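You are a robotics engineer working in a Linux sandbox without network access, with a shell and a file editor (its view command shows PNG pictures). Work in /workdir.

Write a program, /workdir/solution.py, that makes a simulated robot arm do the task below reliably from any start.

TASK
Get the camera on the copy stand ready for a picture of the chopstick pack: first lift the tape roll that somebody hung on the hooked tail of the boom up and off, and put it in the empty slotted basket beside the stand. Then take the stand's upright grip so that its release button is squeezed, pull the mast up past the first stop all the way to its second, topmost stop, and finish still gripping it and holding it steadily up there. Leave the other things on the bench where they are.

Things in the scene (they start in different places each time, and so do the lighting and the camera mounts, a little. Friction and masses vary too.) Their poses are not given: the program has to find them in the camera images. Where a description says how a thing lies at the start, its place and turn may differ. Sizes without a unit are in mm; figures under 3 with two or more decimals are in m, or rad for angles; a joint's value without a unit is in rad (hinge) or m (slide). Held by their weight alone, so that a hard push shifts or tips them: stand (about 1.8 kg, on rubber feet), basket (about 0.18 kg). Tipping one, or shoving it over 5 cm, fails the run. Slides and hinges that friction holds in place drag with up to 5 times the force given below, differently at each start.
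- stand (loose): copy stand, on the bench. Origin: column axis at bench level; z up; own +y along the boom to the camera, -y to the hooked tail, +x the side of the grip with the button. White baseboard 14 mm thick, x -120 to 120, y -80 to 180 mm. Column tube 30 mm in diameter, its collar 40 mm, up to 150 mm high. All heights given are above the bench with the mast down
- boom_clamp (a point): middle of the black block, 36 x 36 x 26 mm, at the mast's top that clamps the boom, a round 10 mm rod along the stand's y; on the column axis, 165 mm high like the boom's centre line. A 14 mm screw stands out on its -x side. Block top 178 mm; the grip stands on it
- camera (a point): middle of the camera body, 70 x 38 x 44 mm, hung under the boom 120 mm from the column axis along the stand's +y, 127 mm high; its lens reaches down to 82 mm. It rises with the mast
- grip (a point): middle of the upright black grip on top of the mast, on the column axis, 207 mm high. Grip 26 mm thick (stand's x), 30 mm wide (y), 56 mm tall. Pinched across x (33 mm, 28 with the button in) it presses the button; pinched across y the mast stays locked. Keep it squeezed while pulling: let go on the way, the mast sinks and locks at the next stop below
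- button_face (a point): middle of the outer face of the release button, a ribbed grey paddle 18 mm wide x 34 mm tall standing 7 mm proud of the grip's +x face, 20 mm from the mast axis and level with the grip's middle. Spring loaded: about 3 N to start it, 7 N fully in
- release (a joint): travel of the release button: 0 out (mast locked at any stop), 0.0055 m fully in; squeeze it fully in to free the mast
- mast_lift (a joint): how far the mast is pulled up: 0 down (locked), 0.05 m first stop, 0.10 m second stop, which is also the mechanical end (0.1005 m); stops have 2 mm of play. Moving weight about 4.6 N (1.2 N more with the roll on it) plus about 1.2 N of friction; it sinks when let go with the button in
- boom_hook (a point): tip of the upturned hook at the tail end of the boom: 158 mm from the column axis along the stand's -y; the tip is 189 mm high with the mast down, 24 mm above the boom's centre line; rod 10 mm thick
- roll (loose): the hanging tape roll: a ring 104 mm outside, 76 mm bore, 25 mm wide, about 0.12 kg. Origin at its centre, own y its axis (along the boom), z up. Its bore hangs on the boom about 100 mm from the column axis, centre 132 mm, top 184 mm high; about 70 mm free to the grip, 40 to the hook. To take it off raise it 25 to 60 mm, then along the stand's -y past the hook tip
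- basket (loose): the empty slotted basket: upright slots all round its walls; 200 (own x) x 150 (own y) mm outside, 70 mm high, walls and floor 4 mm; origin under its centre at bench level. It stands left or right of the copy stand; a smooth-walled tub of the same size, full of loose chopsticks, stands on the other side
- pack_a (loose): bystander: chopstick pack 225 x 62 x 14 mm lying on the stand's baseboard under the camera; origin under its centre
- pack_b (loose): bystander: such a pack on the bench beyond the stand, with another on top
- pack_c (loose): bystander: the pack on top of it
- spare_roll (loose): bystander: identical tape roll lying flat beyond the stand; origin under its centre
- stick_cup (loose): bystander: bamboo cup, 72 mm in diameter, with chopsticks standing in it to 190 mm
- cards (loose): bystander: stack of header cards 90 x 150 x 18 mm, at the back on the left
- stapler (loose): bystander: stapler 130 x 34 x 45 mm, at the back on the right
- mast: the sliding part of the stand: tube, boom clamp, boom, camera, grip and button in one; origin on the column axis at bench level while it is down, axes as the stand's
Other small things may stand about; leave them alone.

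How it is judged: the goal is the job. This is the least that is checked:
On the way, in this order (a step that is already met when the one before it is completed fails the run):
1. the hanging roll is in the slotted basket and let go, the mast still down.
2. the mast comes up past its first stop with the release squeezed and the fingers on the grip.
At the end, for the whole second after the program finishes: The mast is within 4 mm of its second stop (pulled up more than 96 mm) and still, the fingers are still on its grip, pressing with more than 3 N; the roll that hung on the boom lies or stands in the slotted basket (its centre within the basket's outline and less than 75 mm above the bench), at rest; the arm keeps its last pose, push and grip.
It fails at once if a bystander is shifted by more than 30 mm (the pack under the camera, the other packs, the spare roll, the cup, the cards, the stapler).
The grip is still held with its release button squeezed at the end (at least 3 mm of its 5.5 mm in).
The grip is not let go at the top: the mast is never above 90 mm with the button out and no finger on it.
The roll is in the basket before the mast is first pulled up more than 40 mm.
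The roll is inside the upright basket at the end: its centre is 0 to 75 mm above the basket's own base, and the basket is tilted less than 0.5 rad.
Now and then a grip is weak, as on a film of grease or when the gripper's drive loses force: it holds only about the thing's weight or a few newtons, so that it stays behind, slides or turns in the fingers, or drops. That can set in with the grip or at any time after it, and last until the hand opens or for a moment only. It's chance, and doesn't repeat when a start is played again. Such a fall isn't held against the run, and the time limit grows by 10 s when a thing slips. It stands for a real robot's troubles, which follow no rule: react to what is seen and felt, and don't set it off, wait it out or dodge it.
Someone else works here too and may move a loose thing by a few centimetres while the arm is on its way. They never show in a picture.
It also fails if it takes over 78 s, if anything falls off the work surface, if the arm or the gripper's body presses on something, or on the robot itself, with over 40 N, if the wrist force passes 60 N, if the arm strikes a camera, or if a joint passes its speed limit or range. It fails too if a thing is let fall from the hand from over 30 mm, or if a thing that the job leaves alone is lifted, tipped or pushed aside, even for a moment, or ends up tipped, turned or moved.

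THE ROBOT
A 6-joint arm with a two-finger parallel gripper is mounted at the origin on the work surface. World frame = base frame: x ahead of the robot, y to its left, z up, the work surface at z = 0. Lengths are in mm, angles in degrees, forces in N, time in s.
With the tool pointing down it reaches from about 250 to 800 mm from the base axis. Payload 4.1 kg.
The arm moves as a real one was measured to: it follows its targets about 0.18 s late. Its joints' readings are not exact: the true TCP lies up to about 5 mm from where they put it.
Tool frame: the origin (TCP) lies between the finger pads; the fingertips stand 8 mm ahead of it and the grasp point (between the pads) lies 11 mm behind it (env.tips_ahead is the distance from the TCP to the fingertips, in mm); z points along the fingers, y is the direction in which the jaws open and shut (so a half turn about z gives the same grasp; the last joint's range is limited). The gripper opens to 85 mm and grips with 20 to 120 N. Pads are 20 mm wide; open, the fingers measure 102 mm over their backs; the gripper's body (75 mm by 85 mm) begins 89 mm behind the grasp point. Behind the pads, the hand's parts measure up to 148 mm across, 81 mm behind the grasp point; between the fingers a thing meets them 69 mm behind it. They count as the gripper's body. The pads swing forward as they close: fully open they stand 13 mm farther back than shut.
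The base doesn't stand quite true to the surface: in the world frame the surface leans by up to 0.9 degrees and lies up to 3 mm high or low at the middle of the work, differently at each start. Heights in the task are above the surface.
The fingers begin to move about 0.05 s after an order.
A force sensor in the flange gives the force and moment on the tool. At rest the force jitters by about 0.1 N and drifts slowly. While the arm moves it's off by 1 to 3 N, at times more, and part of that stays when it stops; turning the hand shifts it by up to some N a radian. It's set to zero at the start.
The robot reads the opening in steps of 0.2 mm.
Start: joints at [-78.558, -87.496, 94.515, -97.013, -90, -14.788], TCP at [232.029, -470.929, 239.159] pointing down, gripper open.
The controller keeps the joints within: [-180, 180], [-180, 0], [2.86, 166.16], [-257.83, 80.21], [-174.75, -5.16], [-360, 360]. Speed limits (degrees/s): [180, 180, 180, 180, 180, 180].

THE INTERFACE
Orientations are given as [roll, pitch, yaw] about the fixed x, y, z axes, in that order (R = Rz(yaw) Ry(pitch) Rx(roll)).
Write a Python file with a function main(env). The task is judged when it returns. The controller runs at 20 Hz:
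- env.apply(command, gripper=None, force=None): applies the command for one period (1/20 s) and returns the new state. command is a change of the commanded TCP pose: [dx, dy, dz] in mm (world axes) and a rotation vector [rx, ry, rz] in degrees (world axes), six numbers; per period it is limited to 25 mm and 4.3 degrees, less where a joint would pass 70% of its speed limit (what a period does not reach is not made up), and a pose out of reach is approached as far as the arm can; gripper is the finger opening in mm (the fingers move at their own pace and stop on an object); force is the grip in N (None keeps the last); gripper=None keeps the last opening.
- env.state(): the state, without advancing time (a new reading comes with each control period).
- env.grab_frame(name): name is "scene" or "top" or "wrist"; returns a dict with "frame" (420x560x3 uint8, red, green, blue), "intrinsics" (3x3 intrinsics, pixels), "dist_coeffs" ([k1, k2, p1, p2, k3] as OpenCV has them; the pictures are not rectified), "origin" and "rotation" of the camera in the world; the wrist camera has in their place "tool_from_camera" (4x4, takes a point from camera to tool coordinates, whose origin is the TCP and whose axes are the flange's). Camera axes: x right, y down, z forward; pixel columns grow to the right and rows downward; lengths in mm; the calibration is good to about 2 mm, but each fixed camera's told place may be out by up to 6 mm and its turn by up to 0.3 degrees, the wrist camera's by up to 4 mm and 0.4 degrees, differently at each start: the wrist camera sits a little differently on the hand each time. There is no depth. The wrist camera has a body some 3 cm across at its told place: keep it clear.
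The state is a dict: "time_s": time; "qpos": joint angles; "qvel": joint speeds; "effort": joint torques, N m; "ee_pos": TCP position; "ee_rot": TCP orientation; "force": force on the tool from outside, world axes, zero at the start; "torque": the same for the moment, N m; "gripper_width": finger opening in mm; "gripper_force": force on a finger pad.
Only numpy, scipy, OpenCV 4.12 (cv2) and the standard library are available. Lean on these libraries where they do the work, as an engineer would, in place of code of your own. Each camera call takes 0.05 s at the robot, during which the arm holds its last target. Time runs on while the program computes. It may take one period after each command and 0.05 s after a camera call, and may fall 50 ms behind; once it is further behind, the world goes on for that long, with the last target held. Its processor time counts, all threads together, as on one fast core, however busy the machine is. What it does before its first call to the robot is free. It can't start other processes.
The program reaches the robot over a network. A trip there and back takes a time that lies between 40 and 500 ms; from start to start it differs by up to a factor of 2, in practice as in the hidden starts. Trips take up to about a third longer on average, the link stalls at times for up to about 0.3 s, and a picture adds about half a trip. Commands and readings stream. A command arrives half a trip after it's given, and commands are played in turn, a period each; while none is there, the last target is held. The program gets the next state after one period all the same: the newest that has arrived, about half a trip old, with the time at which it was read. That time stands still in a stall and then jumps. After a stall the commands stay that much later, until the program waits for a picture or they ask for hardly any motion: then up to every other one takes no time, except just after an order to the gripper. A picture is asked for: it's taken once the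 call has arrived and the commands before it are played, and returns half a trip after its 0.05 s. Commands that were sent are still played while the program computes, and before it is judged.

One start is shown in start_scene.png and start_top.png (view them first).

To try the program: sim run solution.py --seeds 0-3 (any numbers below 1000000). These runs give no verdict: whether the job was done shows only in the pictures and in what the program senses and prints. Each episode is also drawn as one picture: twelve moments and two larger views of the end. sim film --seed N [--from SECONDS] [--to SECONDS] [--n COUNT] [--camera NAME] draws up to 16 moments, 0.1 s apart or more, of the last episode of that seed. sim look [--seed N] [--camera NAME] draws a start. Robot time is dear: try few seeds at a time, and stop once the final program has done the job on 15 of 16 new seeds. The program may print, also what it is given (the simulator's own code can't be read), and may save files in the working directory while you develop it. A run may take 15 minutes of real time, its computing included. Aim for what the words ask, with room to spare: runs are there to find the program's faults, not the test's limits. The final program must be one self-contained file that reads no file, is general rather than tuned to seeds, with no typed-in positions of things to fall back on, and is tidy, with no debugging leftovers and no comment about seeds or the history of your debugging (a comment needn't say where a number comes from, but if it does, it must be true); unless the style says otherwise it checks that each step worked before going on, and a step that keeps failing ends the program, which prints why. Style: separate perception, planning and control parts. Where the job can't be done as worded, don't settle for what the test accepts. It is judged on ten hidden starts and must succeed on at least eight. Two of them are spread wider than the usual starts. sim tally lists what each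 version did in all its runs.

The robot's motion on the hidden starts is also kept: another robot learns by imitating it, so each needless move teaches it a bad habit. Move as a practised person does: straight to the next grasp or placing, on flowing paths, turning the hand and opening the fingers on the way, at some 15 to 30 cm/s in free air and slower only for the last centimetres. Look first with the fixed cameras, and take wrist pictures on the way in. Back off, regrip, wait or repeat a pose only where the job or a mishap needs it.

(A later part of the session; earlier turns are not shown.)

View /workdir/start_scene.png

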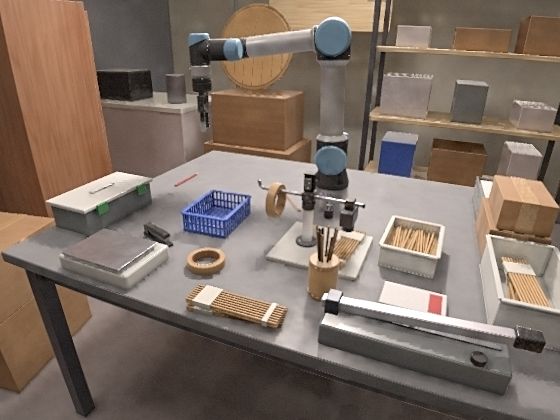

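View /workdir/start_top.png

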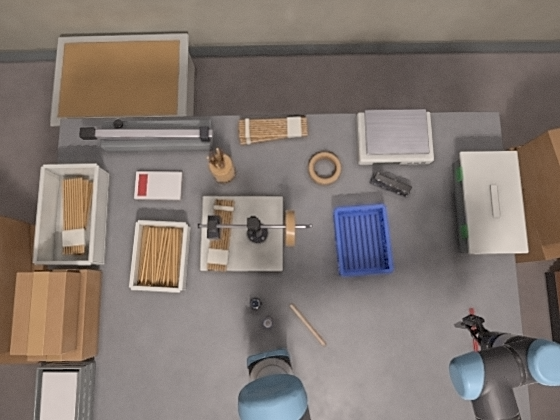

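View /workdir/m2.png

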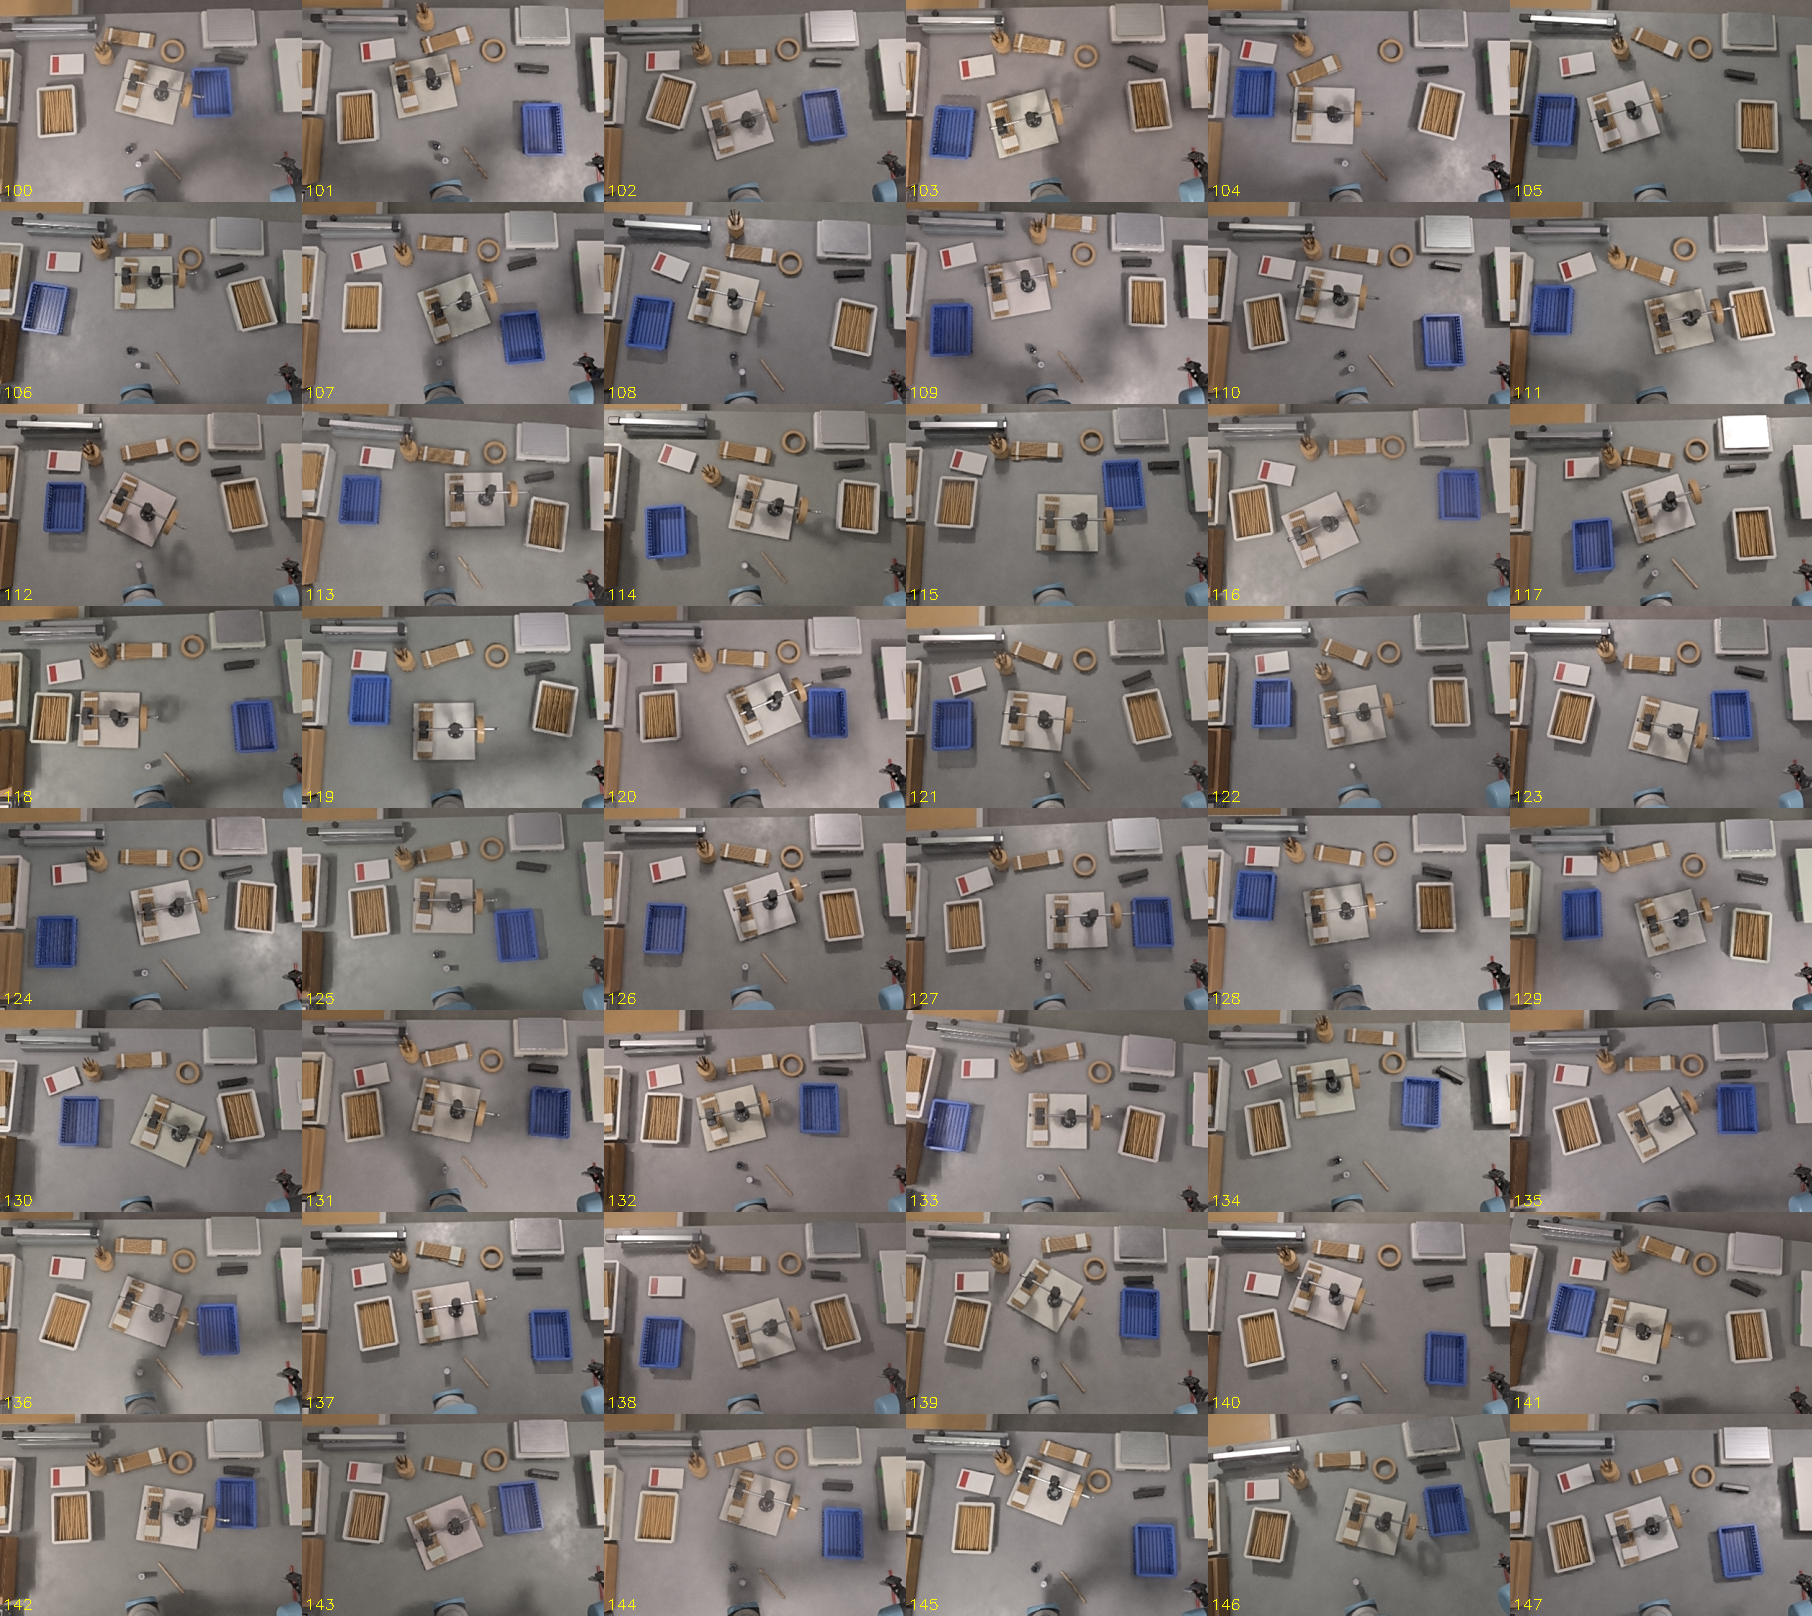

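```bash
cd /workdir; cat > dev/base.py <<'E'
import cv2, numpy as np
from scipy.spatial.transform import Rotation
cv2.setNumThreads(1)
def rot_z(deg):
    return Rotation.from_euler("z", deg, degrees=True).as_matrix()
class View:
    def __init__(s, shot, state=None):
        s.K=np.asarray(shot["intrinsics"],float)
        s.rgb=cv2.undistort(shot["frame"],s.K,np.asarray(shot["dist_coeffs"],float))
        if "origin" in shot:
            s.o=np.asarray(shot["origin"],float); s.R=Rotation.from_euler("xyz",shot["rotation"],degrees=True).as_matrix()
        else:
            T=np.asarray(shot["tool_from_camera"]); R=Rotation.from_euler("xyz",state["ee_rot"],degrees=True).as_matrix()
            s.o=state["ee_pos"]+R@T[:3,3]; s.R=R@T[:3,:3]
        f=s.rgb.astype(np.float32); s.grey=f.mean(2)
        s.tan=(f[...,0]-f[...,2])/(s.grey+20)
    def project(s,P):
        c=(np.asarray(P,float)-s.o)@s.R@s.K.T
        return c[...,:2]/c[...,2:]
    def on_plane(s,uv,z):
        d=np.c_[uv,np.ones(len(uv))]@np.linalg.inv(s.K).T@s.R.T
        return s.o+d*((z-s.o[2])/d[:,2:])
    def sample(s,im,uv):
        uv=uv.astype(np.float32)
        return cv2.remap(im,uv[...,0],uv[...,1],cv2.INTER_LINEAR,borderMode=cv2.BORDER_REPLICATE)
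DARK=np.array([(0,0,230),(0,0,190),(-22,0,18),(0,22,18),(0,-22,18),(22,120,149),(-22,120,149)],float)
BRIGHT=np.array([(x,y,14) for x in(-108,108) for y in(-66,-20,20,55)]+[(-60,-60,14),(-60,55,14)],float)
OUT=np.array([(x,y,14) for x in(-132,132) for y in(-66,0,60,160)]+[(x,y,14) for x in(-100,100) for y in(-92,192)],float)
def coarse(v):
    g=cv2.GaussianBlur(v.grey,(0,0),1.2)
    bh=cv2.morphologyEx(g,cv2.MORPH_BLACKHAT,np.ones((35,35),np.uint8))
    r,c=np.nonzero(bh[::2,::2]>45)
    P=v.on_plane(np.c_[c,r]*2.0,230); P[:,2]=0
    P=P[(np.hypot(P[:,0],P[:,1])<850)&(P[:,0]>250)&(abs(P[:,1])<400)]
    best=(-1e9,)
    for yaw in range(-90,91,5):
        R=rot_z(yaw)
        d,b,o=[v.sample(g,v.project(P[:,None]+Q@R.T)).mean(1) for Q in (DARK,BRIGHT,OUT)]
        sc=2*b-d-o; i=sc.argmax()
        if sc[i]>best[0]: best=(sc[i],P[i],yaw,len(P))
    return best
E
cat > dev/t1.py <<'E'
import sys; sys.path.insert(0,'dev')
from base import *
import pickle,time
for i in range(6):
    d=pickle.load(open(f'data/s{i}.pkl','rb')); t=time.time(); print(coarse(View(d['top'])),time.time()-t)
E
python3 dev/t1.py
cat dev/base.py > dev/cap1.py; cat >> dev/cap1.py <<'E'
import pickle,os
def main(env):
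    d={}; log=[]
    for n in ("top","scene","wrist"): d[n]=env.grab_frame(n)
    d['state']=st=env.state()
    _,P,yaw,_=coarse(View(d['top']))
    cur=np.r_[st['ee_pos'],st['ee_rot'][2]]
    def go(p,y,g):
        nonlocal cur
        a=cur.copy(); b=np.r_[p,y]; n=int(max(np.linalg.norm(b[:3]-a[:3])/12,abs(b[3]-a[3])/2.5,8))
        for k in range(1,n+9):
            u=min(k/n,1); u=u*u*(3-2*u); q=a+(b-a)*u; e=q-cur; cur=q
            s=env.apply([*e[:3],0,0,e[3]],gripper=g); log.append((cur.copy(),s))
    R=rot_z(yaw)
    for name,p,y,g in (("w1",(-24,-100,250),yaw,55),("w2",(24,-100,250),yaw,55),("w3",(0,0,280),yaw-90,60),("w4",(0,0,280),yaw+90,60)):
        if name=="w3": go(P+R@(0,-90,280),yaw,g)
        go(P+R@p,y,g); d[name]=(env.grab_frame("wrist"),env.state()); print(cur,env.state()['ee_pos'],env.state()['ee_rot'],env.state()['force'],env.state()['gripper_width'])
    d['log']=log
    i=0
    while os.path.exists(f"/workdir/data/h{i}.pkl"): i+=1
    pickle.dump(d,open(f"/workdir/data/h{i}.pkl","wb"))
E
sim run dev/cap1.py --seeds 0;sim run dev/cap1.py --seeds 142;  python3 -c "
import cv2,numpy as np,pickle
D=[pickle.load(open(f'data/h{i}.pkl','rb')) for i in range(2)]
for j,d in enumerate(D):
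  im=[cv2.resize(d[f'w{k}'][0]['frame'][...,::-1],None,fx=1.6,fy=1.6,interpolation=cv2.INTER_CUBIC) for k in (1,2,3,4)]
  cv2.imwrite(f'm{j+1}.png',np.vstack([np.hstack(im[2*i:2*i+2]) for i in range(2)]))
"
```

View /workdir/m1.png

View /workdir/m2.png

```text
(np.float32(163.70569), array([ 623.09654748, -124.27897803,    0.        ]), -40, 1524) 0.08587121963500977
(np.float32(194.33562), array([563.15797663, 113.04378787,   0.        ]), 10, 2203) 0.10909366607666016
(np.float32(178.67441), array([516.29143994,  73.63608219,   0.        ]), 10, 1807) 0.08944964408874512
(np.float32(140.77112), array([422.12095663,  52.54528911,   0.        ]), 15, 2127) 0.09850072860717773
(np.float32(191.63211), array([ 476.59271828, -149.77578667,    0.        ]), -15, 1589) 0.07983756065368652
(np.float32(154.75938), array([776.34319619, 344.18869665,   0.        ]), 0, 2213) 0.10964584350585938
seed 0: ran (12.89 s, 0.08 s of it while the program computed)
  peaks (forces smoothed over 0.04 s; joint_speed as a share of its limit): {'wrist_N': 0.87, 'joint_speed': 0.45}
  printed:
    [ 540.43271987 -185.4565197   250.          -40.        ] [ 540.36969466 -185.51502114  249.99418428] [-1.79998943e+02  6.16792457e-03 -4.00036841e+01] [-4.631599   -0.38263006 -0.28878479] 54.963
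    [ 577.20285314 -216.31032497  250.          -40.        ] [ 577.11991949 -216.24993177  249.98575885] [-1.79998962e+02  6.83929485e-03 -4.00009339e+01] [-5.17904960e+00  4.54691077e-01  2.56966078e-03] 54.963
    [ 623.09654748 -124.27897803  280.         -130.        ] [ 623.08565953 -124.28939126  280.00402033] [-1.79998471e+02  5.25439242e-03 -1.29983268e+02] [ 8.05556307 -8.12057792 -0.45104821] 60.085
    [ 623.09654748 -124.27897803  280.           50.        ] [ 623.0948996  -124.28344292  280.00241481] [-1.79998998e+02  5.53888322e-03  4.99834631e+01] [-13.31299934 -13.30965484  -0.68793983] 60.085
seed 0 drawn, picture: /workdir/pics/film_7_0.png
1 run
seed 142: ran (12.03 s, 0.07 s of it while the program computed)
  peaks (forces smoothed over 0.04 s; joint_speed as a share of its limit): {'wrist_N': 1.01, 'joint_speed': 0.45}
  printed:
    [ 463.11363887 -216.90416405  250.          -10.        ] [ 463.03802231 -216.98922352  249.99937126] [-1.79998702e+02  5.36770993e-03 -1.00189691e+01] [-4.21993468 -2.85814007 -0.25136661] 54.963
    [ 510.38441101 -225.23927658  250.          -10.        ] [ 510.24502426 -225.21194355  249.98160553] [-1.79997055e+02  7.53523227e-03 -9.99971755e+00] [-4.02918207 -2.36719714  0.48085291] 54.963
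    [ 504.11384271 -122.59094502  280.         -100.        ] [ 504.10704326 -122.61173534  280.00615064] [-1.79998759e+02  5.16434889e-03 -9.99744889e+01] [ 2.44921158 -2.34350888 -0.18282219] 60.085
    [ 504.11384271 -122.59094502  280.           80.        ] [ 504.11055256 -122.59031014  280.00242521] [-1.79998376e+02  5.47911640e-03  7.99874293e+01] [-3.09194455 -9.11430328  0.36532411] 60.085
seed 142 drawn, picture: /workdir/pics/film_8_142.png
1 run
```

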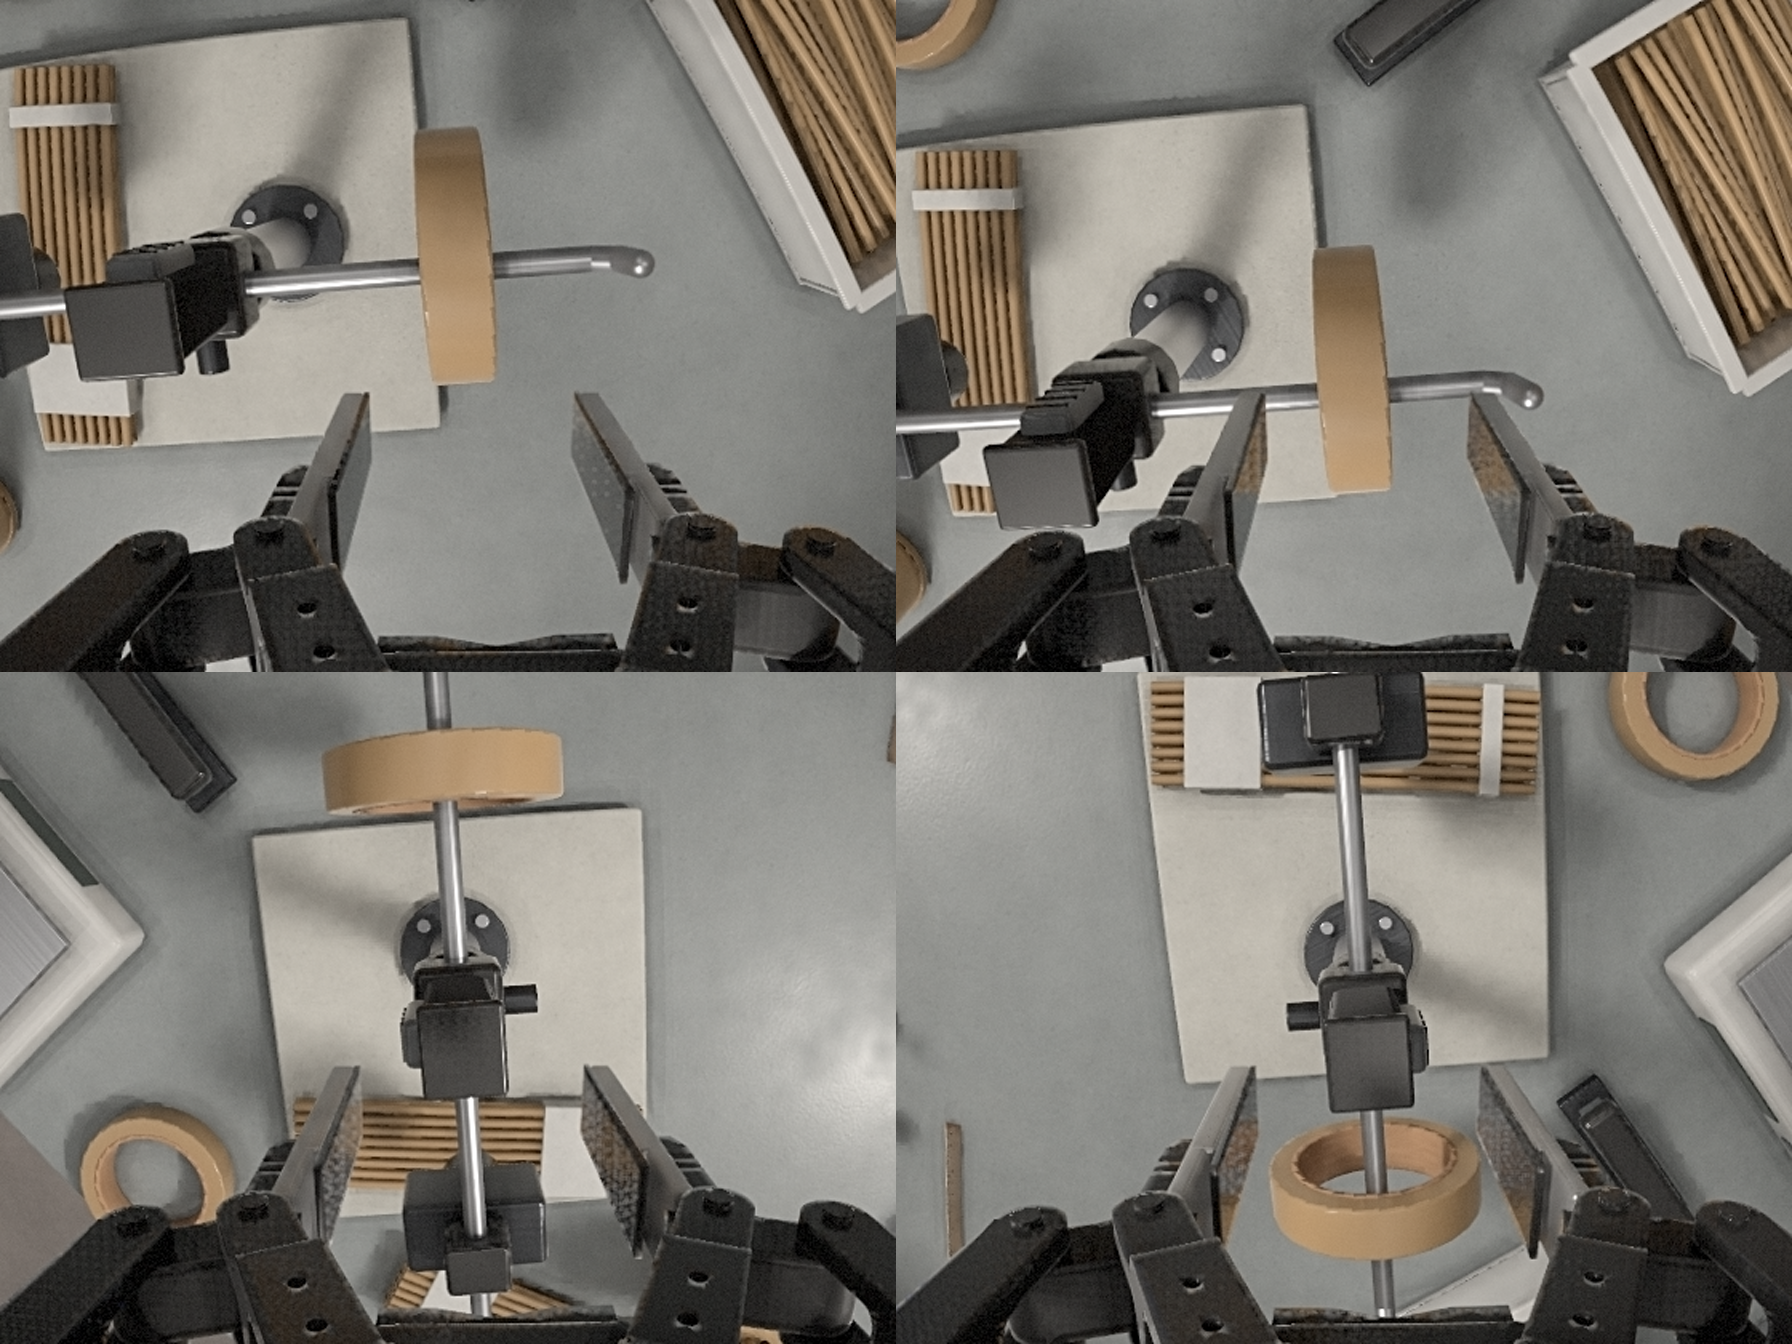

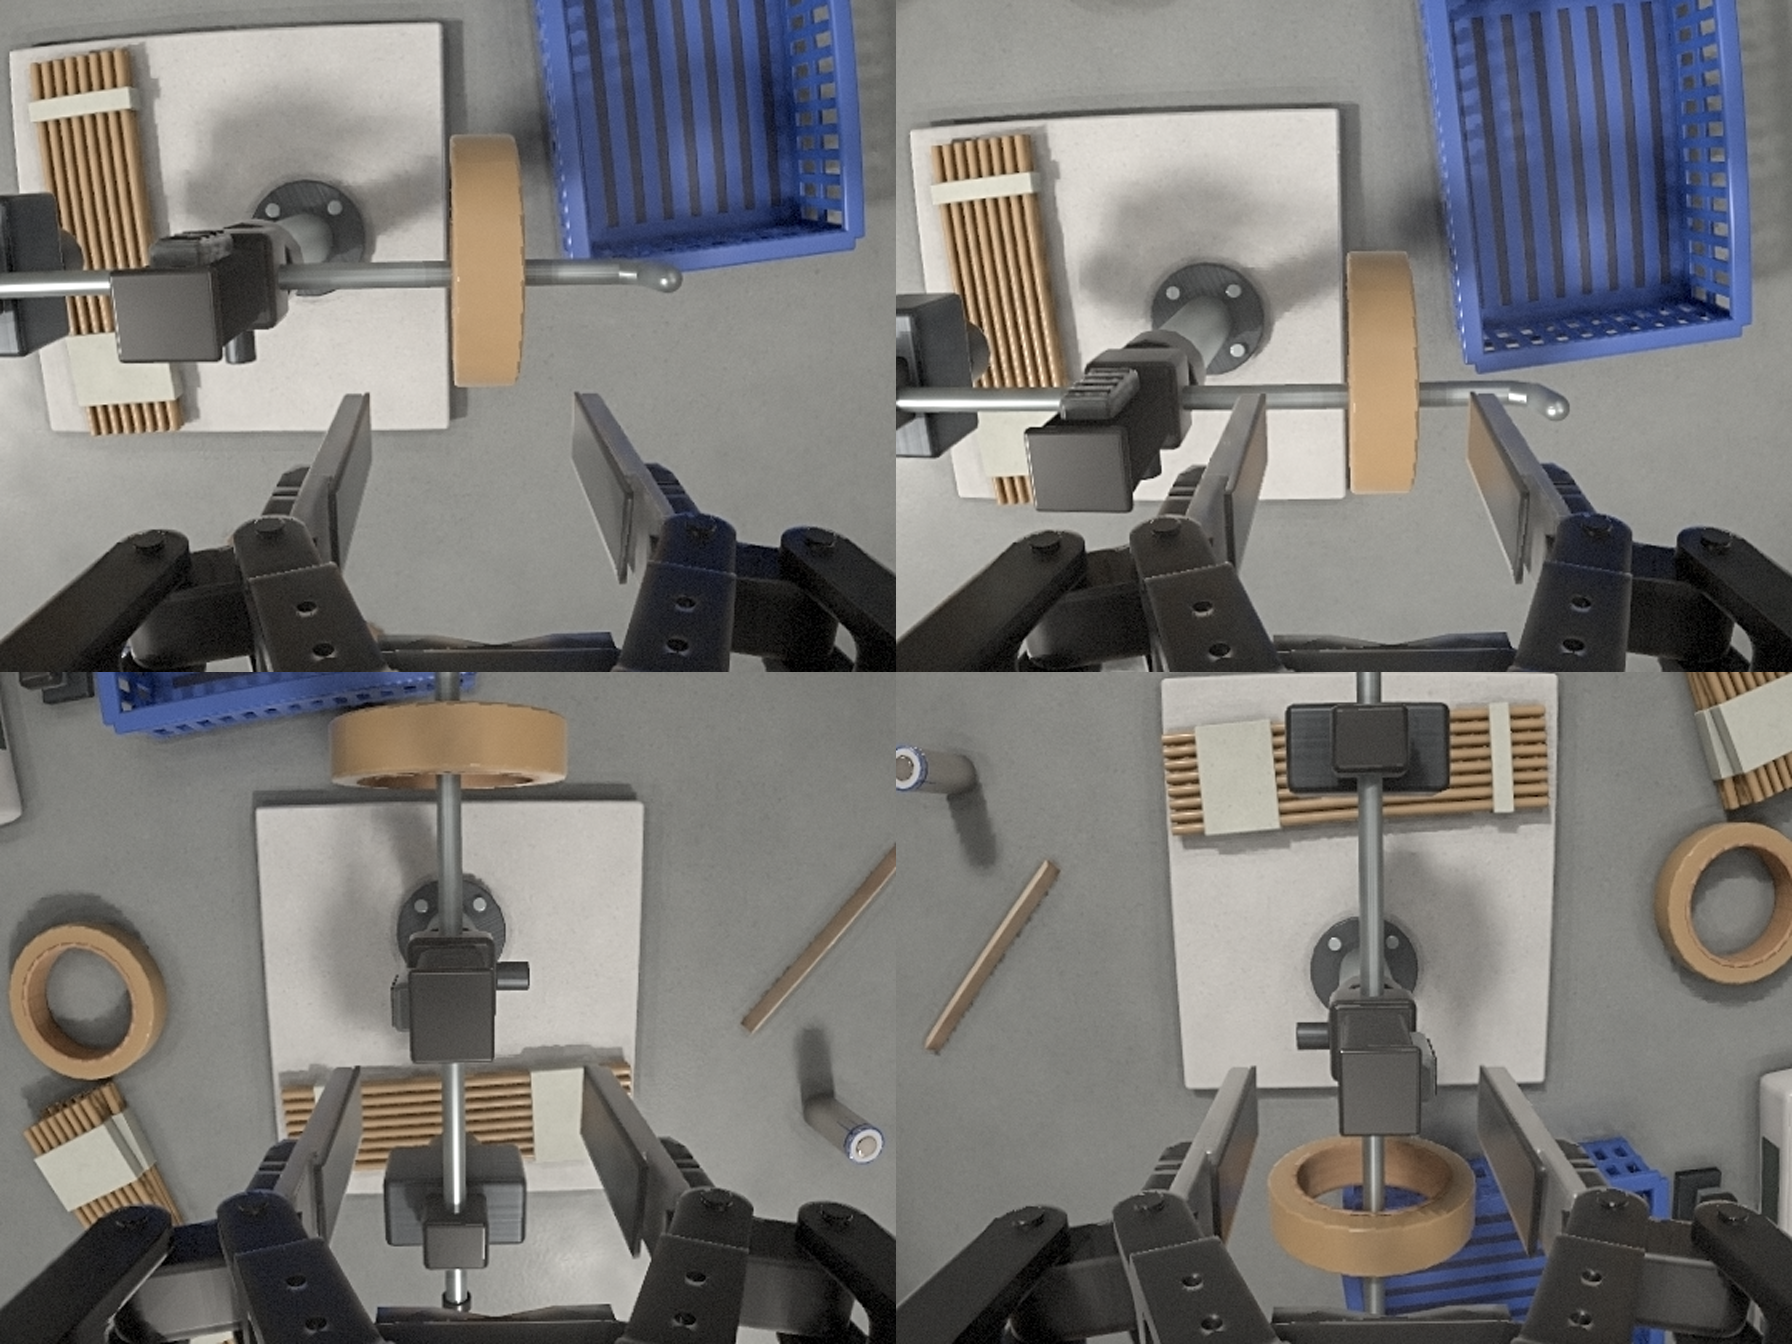

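```bash
cd /workdir; python3 -c "
import numpy as np,pickle
np.set_printoptions(precision=1,suppress=True,linewidth=160)
d=pickle.load(open('data/h1.pkl','rb'))
for c,s in d['log'][:112]: print('%.3f'%s['time_s'],c,s['ee_pos'],'%.1f'%s['ee_rot'][2],s['force'],'%.1f'%s['gripper_width'])
"
cat > dev/t2.py <<'E'
import sys; sys.path.insert(0,'dev')
from base import *
import pickle
ims=[]
for i in (0,3,5):
    d=pickle.load(open(f'data/s{i}.pkl','rb')); v=View(d['wrist'],dict(ee_pos=np.zeros(3),ee_rot=np.zeros(3)))
    im=cv2.resize(v.rgb[...,::-1],None,fx=4,fy=4,interpolation=cv2.INTER_CUBIC)
    for s in (-1,1):
        P=np.array([(11,42.7*s,-5),(-11,42.7*s,-5),(-11,42.7*s,-42.5),(11,42.7*s,-42.5)])
        cv2.polylines(im,[np.round((v.project(P)+.5)*4-.5).astype(np.int32)],True,(0,0,255),1)
    ims.append(im[900:1560,400:1900])
cv2.imwrite('m1.png',np.vstack(ims))
E
python3 dev/t2.py
```

View /workdir/m1.png

```text
0.517 [ 232.9 -470.   239.2  -63.6] [ 232.  -470.9  239.2] -63.8 [ 0.  -0.1  0.1] 85.5
0.567 [ 235.4 -467.2  239.3  -63. ] [ 232.  -470.9  239.2] -63.8 [ 0.1 -0.1 -0.2] 85.5
0.617 [ 239.4 -462.8  239.5  -62.1] [ 232.1 -470.9  239.2] -63.8 [-0.2 -0.2 -0.7] 81.8
0.675 [ 244.8 -456.9  239.8  -60.8] [ 232.5 -470.4  239.2] -63.6 [-0.8 -1.1 -0.8] 73.3
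0.717 [ 251.5 -449.5  240.1  -59.2] [ 233.4 -469.4  239.2] -63.4 [-0.2 -1.3 -0.5] 67.0
0.767 [ 259.3 -440.9  240.4  -57.4] [ 235.3 -467.3  239.3] -63.0 [-1.2 -1.6 -0.1] 59.5
0.817 [ 268.1 -431.2  240.8  -55.4] [ 238.2 -464.1  239.3] -62.3 [-2.9 -2.7  0.1] 55.2
0.867 [ 277.8 -420.6  241.3  -53.1] [ 242.4 -459.7  239.5] -61.4 [-1.4 -1.3 -0.5] 55.0
0.917 [ 288.3 -409.1  241.8  -50.7] [ 247.8 -453.9  239.8] -60.1 [-1.4  0.1 -1. ] 55.0
0.975 [ 299.4 -396.9  242.3  -48.1] [ 255.6 -445.5  240.2] -58.3 [-2.1 -0.7 -0.3] 55.0
1.017 [ 311.  -384.1  242.9  -45.4] [ 262.1 -438.5  240.5] -56.8 [-1.9 -0.3 -0.9] 55.0
1.067 [ 323.  -370.9  243.4  -42.6] [ 270.8 -429.1  240.9] -54.8 [-2.5  0.4 -1.2] 55.0
1.117 [ 335.2 -357.5  244.   -39.8] [ 280.4 -418.8  241.4] -52.7 [-3.2  0.7 -2. ] 55.0
1.167 [ 347.6 -343.9  244.6  -36.9] [ 290.7 -407.7  241.9] -50.3 [-2.6 -1.3  0.7] 55.0
1.217 [ 359.9 -330.3  245.2  -34. ] [ 301.7 -395.9  242.4] -47.8 [-3.  -0.5  1. ] 55.0
1.267 [ 372.2 -316.9  245.7  -31.2] [ 313.1 -383.5  243. ] -45.1 [-0.5 -0.8 -0. ] 55.0
1.325 [ 384.1 -303.7  246.3  -28.4] [ 326.9 -368.6  243.6] -41.9 [-4.9  2.6  0.7] 55.0
1.367 [ 395.7 -291.   246.8  -25.7] [ 336.9 -357.7  244.1] -39.6 [-3.2 -1.7 -0.6] 55.0
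1.417 [ 406.8 -278.8  247.4  -23.1] [ 349.  -344.4  244.7] -36.8 [-3.3 -1.4  0.2] 55.0
1.467 [ 417.3 -267.3  247.8  -20.7] [ 361.1 -331.2  245.2] -34.0 [-2.3 -2.5 -0.1] 55.0
1.517 [ 427.  -256.6  248.3  -18.4] [ 373.  -318.1  245.8] -31.2 [-2.3 -1.7  0.6] 55.0
1.567 [ 435.8 -246.9  248.7  -16.3] [ 384.7 -305.2  246.3] -28.5 [-2.6 -2.1  1.8] 55.0
1.617 [ 443.6 -238.3  249.1  -14.5] [ 395.9 -292.8  246.8] -25.9 [-1.  -3.1  2.1] 55.0
1.667 [ 450.3 -231.   249.4  -13. ] [ 406.7 -280.9  247.3] -23.4 [-2.9 -2.8  0.9] 55.0
1.717 [ 455.7 -225.   249.7  -11.7] [ 416.7 -269.6  247.9] -21.0 [-4.8 -3.9 -1. ] 55.0
1.767 [ 459.7 -220.6  249.8  -10.8] [ 426.1 -259.2  248.3] -18.8 [-3.4 -1.   0.8] 55.0
1.817 [ 462.3 -217.9  250.   -10.2] [ 434.5 -249.7  248.7] -16.8 [-3.9 -1.6 -1.2] 55.0
1.867 [ 463.1 -216.9  250.   -10. ] [ 441.9 -241.3  249.1] -15.1 [-3.4 -2.1 -0.3] 55.0
1.917 [ 463.1 -216.9  250.   -10. ] [ 448.2 -234.1  249.3] -13.6 [-3.7 -2.   0.4] 55.0
1.967 [ 463.1 -216.9  250.   -10. ] [ 453.2 -228.4  249.6] -12.4 [-4.  -0.8 -0.5] 55.0
2.017 [ 463.1 -216.9  250.   -10. ] [ 456.9 -224.1  249.8] -11.5 [-4.3 -1.3  0.3] 55.0
2.067 [ 463.1 -216.9  250.   -10. ] [ 459.4 -221.3  249.9] -10.9 [-3.9 -2.2  0.3] 55.0
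2.117 [ 463.1 -216.9  250.   -10. ] [ 460.9 -219.5  249.9] -10.5 [-3.5 -2.2  0.4] 55.0
2.167 [ 463.1 -216.9  250.   -10. ] [ 461.8 -218.4  249.9] -10.3 [-3.7 -2.5 -0.1] 55.0
2.217 [ 463.1 -216.9  250.   -10. ] [ 462.4 -217.8  250. ] -10.2 [-4.  -2.7  0.2] 55.0
2.267 [ 463.1 -216.9  250.   -10. ] [ 462.7 -217.4  250. ] -10.1 [-4.4 -2.3 -0.2] 55.0
2.492 [ 465.1 -217.3  250.   -10. ] [ 463.1 -216.9  250. ] -10.0 [-4.1 -2.9  0.3] 55.0
2.533 [ 470.5 -218.2  250.   -10. ] [ 463.1 -216.9  250. ] -10.0 [-3.9 -2.5  0.1] 55.0
2.583 [ 478.1 -219.5  250.   -10. ] [ 463.2 -216.9  250. ] -10.0 [-4.2 -2.5 -0.2] 55.0
2.633 [ 486.7 -221.1  250.   -10. ] [ 463.8 -217.   250. ] -10.0 [-4.6 -2.  -0.3] 55.0
2.683 [ 495.4 -222.6  250.   -10. ] [ 465.7 -217.4  250. ] -10.0 [-5.4 -2.  -0.5] 55.0
2.742 [ 503.  -223.9  250.   -10. ] [ 470.1 -218.2  250.2] -10.0 [-5.2 -1.2  1. ] 55.0
2.783 [ 508.4 -224.9  250.   -10. ] [ 474.6 -219.   250.3] -10.0 [-4.2 -2.1  0.7] 55.0
2.833 [ 510.4 -225.2  250.   -10. ] [ 481.1 -220.2  250.3] -10.0 [-4.8 -2.3  0.3] 55.0
2.883 [ 510.4 -225.2  250.   -10. ] [ 488.2 -221.5  250.3] -10.0 [-3.6 -3.5 -0.4] 55.0
2.933 [ 510.4 -225.2  250.   -10. ] [ 494.9 -222.7  250.3] -10.0 [-3.  -2.7 -0.7] 55.0
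2.983 [ 510.4 -225.2  250.   -10. ] [ 500.3 -223.6  250.2] -10.0 [-2.6 -2.5 -0.5] 55.0
3.033 [ 510.4 -225.2  250.   -10. ] [ 504.2 -224.3  250. ] -10.0 [-3.1 -2.7 -0.2] 55.0
3.083 [ 510.4 -225.2  250.   -10. ] [ 506.6 -224.7  249.9] -10.0 [-4.4 -2.3 -0.2] 55.0
3.133 [ 510.4 -225.2  250.   -10. ] [ 508.2 -224.9  250. ] -10.0 [-4.9 -1.7  0.1] 55.0
3.183 [ 510.4 -225.2  250.   -10. ] [ 509.1 -225.   250. ] -10.0 [-4.4 -1.8  0.1] 55.0
3.233 [ 510.4 -225.2  250.   -10. ] [ 509.6 -225.1  249.9] -10.0 [-4.5 -1.7  0.4] 55.0
3.442 [ 509.4 -224.6  251.3  -10. ] [ 510.3 -225.2  250. ] -10.0 [-4.6 -2.1  0.3] 55.0
3.492 [ 507.  -223.   254.7  -10. ] [ 510.3 -225.2  250. ] -10.0 [-4.5 -2.1  0.4] 55.0
3.542 [ 503.5 -220.8  259.5  -10. ] [ 510.3 -225.2  250.1] -10.0 [-4.1 -2.   0.4] 58.5
3.592 [ 499.4 -218.2  265.   -10. ] [ 509.9 -225.   250.5] -10.0 [-4.3 -2.  -0. ] 59.9
3.642 [ 495.4 -215.7  270.5  -10. ] [ 508.9 -224.4  251.7] -10.0 [-3.1 -2.1 -0.2] 60.1
3.692 [ 491.9 -213.4  275.3  -10. ] [ 507.3 -223.3  253.9] -10.0 [-3.5 -3.3 -0.3] 60.1
3.742 [ 489.4 -211.8  278.7  -10. ] [ 504.9 -221.8  257.2] -10.0 [-3.  -2.5  0. ] 60.1
3.792 [ 488.5 -211.2  280.   -10. ] [ 501.9 -219.9  261.4] -10.0 [-2.8 -3.  -0.5] 60.1
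3.850 [ 488.5 -211.2  280.   -10. ] [ 498.2 -217.5  266.7] -10.0 [-3.3 -2.6 -1.3] 60.1
3.892 [ 488.5 -211.2  280.   -10. ] [ 495.7 -215.9  270.3] -10.0 [-3.3 -2.  -2.5] 60.1
3.942 [ 488.5 -211.2  280.   -10. ] [ 493.2 -214.3  273.9] -10.0 [-3.3 -2.8 -1.3] 60.1
3.992 [ 488.5 -211.2  280.   -10. ] [ 491.5 -213.1  276.4] -10.0 [-3.4 -2.3  0.2] 60.1
4.042 [ 488.5 -211.2  280.   -10. ] [ 490.3 -212.4  277.9] -10.0 [-3.9 -2.1  0.5] 60.1
4.092 [ 488.5 -211.2  280.   -10. ] [ 489.6 -211.9  278.8] -10.0 [-3.6 -2.  -0.3] 60.1
4.142 [ 488.5 -211.2  280.   -10. ] [ 489.1 -211.6  279.3] -10.0 [-3.5 -2.1 -0.1] 60.1
4.192 [ 488.5 -211.2  280.   -10. ] [ 488.9 -211.5  279.6] -10.0 [-4.  -2.3 -0.1] 60.1
4.242 [ 488.5 -211.   280.   -10.2] [ 488.7 -211.4  279.8] -10.0 [-3.9 -2.5 -0.2] 60.1
4.292 [ 488.6 -210.4  280.   -10.8] [ 488.6 -211.3  279.9] -10.0 [-3.9 -2.6 -0.1] 60.1
4.342 [ 488.8 -209.5  280.   -11.8] [ 488.6 -211.3  279.9] -10.0 [-3.5 -2.4 -0.5] 60.1
4.392 [ 489.  -208.2  280.   -13.1] [ 488.6 -211.1  280. ] -10.1 [-3.4 -2.5  0.1] 60.1
4.442 [ 489.3 -206.6  280.   -14.7] [ 488.6 -210.9  280. ] -10.3 [-4.  -2.4 -0.3] 60.1
4.492 [ 489.6 -204.7  280.   -16.7] [ 488.6 -210.5  280. ] -10.8 [-3.5 -2.5 -0.3] 60.1
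4.550 [ 490.  -202.5  280.   -18.9] [ 488.8 -209.7  280. ] -11.6 [-3.8 -1.8 -0. ] 60.1
4.600 [ 490.5 -200.   280.   -21.4] [ 488.9 -208.6  280. ] -12.7 [-3.9 -2.4 -0.1] 60.1
4.642 [ 490.9 -197.4  280.   -24.1] [ 489.1 -207.5  280. ] -13.8 [-3.8 -2.4  0.2] 60.1
4.692 [ 491.4 -194.5  280.   -27. ] [ 489.4 -205.9  280. ] -15.4 [-3.6 -2.5  0.1] 60.1
4.742 [ 492.  -191.5  280.   -30.1] [ 489.8 -204.   280. ] -17.4 [-2.1 -2.2  0.4] 60.1
4.792 [ 492.5 -188.2  280.   -33.3] [ 490.1 -201.9  280. ] -19.5 [-4.  -2.3 -0.3] 60.1
4.842 [ 493.1 -184.9  280.   -36.7] [ 490.6 -199.5  280. ] -22.0 [-4.3 -3.2  0.6] 60.1
4.892 [ 493.7 -181.4  280.   -40.2] [ 491.  -196.9  280. ] -24.6 [-4.2 -2.2  0.9] 60.1
4.942 [ 494.4 -177.9  280.   -43.9] [ 491.5 -194.1  280. ] -27.5 [-2.6 -1.3 -0.8] 60.1
4.992 [ 495.  -174.3  280.   -47.5] [ 492.1 -191.1  280. ] -30.5 [-2.3 -0.7 -0.4] 60.1
5.042 [ 495.6 -170.6  280.   -51.3] [ 492.6 -187.9  280. ] -33.7 [-2.3 -1.5 -0.8] 60.1
5.092 [ 496.3 -166.9  280.   -55. ] [ 493.2 -184.6  280. ] -37.1 [-2.8 -1.9 -0.8] 60.1
5.142 [ 497.  -163.2  280.   -58.7] [ 493.8 -181.2  280. ] -40.5 [-2.4 -2.3 -0.5] 60.1
5.192 [ 497.6 -159.6  280.   -62.5] [ 494.4 -177.7  280. ] -44.1 [-1.1 -2.   0. ] 60.1
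5.242 [ 498.2 -155.9  280.   -66.1] [ 495.1 -174.1  280. ] -47.7 [-1.7 -1.5 -1. ] 60.1
5.292 [ 498.9 -152.4  280.   -69.8] [ 495.7 -170.5  280. ] -51.4 [-1.9  0.3 -0. ] 60.1
5.342 [ 499.5 -148.9  280.   -73.3] [ 496.4 -166.9  280. ] -55.1 [-0.5 -0.3  1. ] 60.1
5.392 [ 500.1 -145.6  280.   -76.7] [ 497.  -163.2  280. ] -58.8 [-0.5 -0.4  1.6] 60.1
5.450 [ 500.6 -142.4  280.   -79.9] [ 497.8 -159.   280. ] -63.0 [-1.9 -0.4  1.6] 60.1
5.492 [ 501.2 -139.3  280.   -83. ] [ 498.3 -156.   280. ] -66.0 [-1.6 -0.1  0.5] 60.1
5.550 [ 501.7 -136.4  280.   -85.9] [ 499.  -151.9  280. ] -70.2 [-0.6  0.3  0.5] 60.1
5.592 [ 502.1 -133.8  280.   -88.6] [ 499.5 -149.1  280. ] -73.1 [-0.5  0.7  1. ] 60.1
5.642 [ 502.6 -131.3  280.   -91.1] [ 500.1 -145.8  280. ] -76.4 [ 1.  -0.3  0.4] 60.1
5.692 [ 503.  -129.2  280.   -93.3] [ 500.6 -142.7  280. ] -79.6 [ 0.6 -0.7 -0.1] 60.1
5.742 [ 503.3 -127.2  280.   -95.3] [ 501.2 -139.7  280. ] -82.6 [ 0.8 -1.4  0.2] 60.1
5.792 [ 503.6 -125.6  280.   -96.9] [ 501.6 -136.8  280. ] -85.5 [ 1.5 -1.2  0.6] 60.1
5.842 [ 503.8 -124.3  280.   -98.2] [ 502.1 -134.2  280. ] -88.2 [ 1.5 -1.1  0.4] 60.1
5.892 [ 504.  -123.4  280.   -99.2] [ 502.5 -131.8  280. ] -90.6 [ 1.8 -1.3  1.1] 60.1
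5.942 [ 504.1 -122.8  280.   -99.8] [ 502.9 -129.7  280. ] -92.7 [ 2.2 -1.5  0.7] 60.1
6.000 [ 504.1 -122.6  280.  -100. ] [ 503.3 -127.6  280. ] -94.9 [ 1.9 -1.6  0.6] 60.1
6.042 [ 504.1 -122.6  280.  -100. ] [ 503.5 -126.3  280. ] -96.2 [ 2.3 -1.6  1.2] 60.1
6.092 [ 504.1 -122.6  280.  -100. ] [ 503.7 -125.   280. ] -97.5 [ 2.3 -1.7  0.3] 60.1
6.142 [ 504.1 -122.6  280.  -100. ] [ 503.9 -124.1  280. ] -98.4 [ 3.1 -1.3 -0.3] 60.1
6.192 [ 504.1 -122.6  280.  -100. ] [ 504.  -123.5  280. ] -99.0 [ 2.4 -1.5 -0.7] 60.1
6.250 [ 504.1 -122.6  280.  -100. ] [ 504.  -123.1  280. ] -99.4 [ 2.9 -1.7  0. ] 60.1
6.292 [ 504.1 -122.6  280.  -100. ] [ 504.1 -122.9  280. ] -99.6 [ 2.9 -2.  -0.1] 60.1
6.350 [ 504.1 -122.6  280.  -100. ] [ 504.1 -122.8  280. ] -99.8 [ 2.7 -2.1  0.1] 60.1
6.400 [ 504.1 -122.6  280.  -100. ] [ 504.1 -122.7  280. ] -99.9 [ 2.5 -2.1 -0.2] 60.1
```

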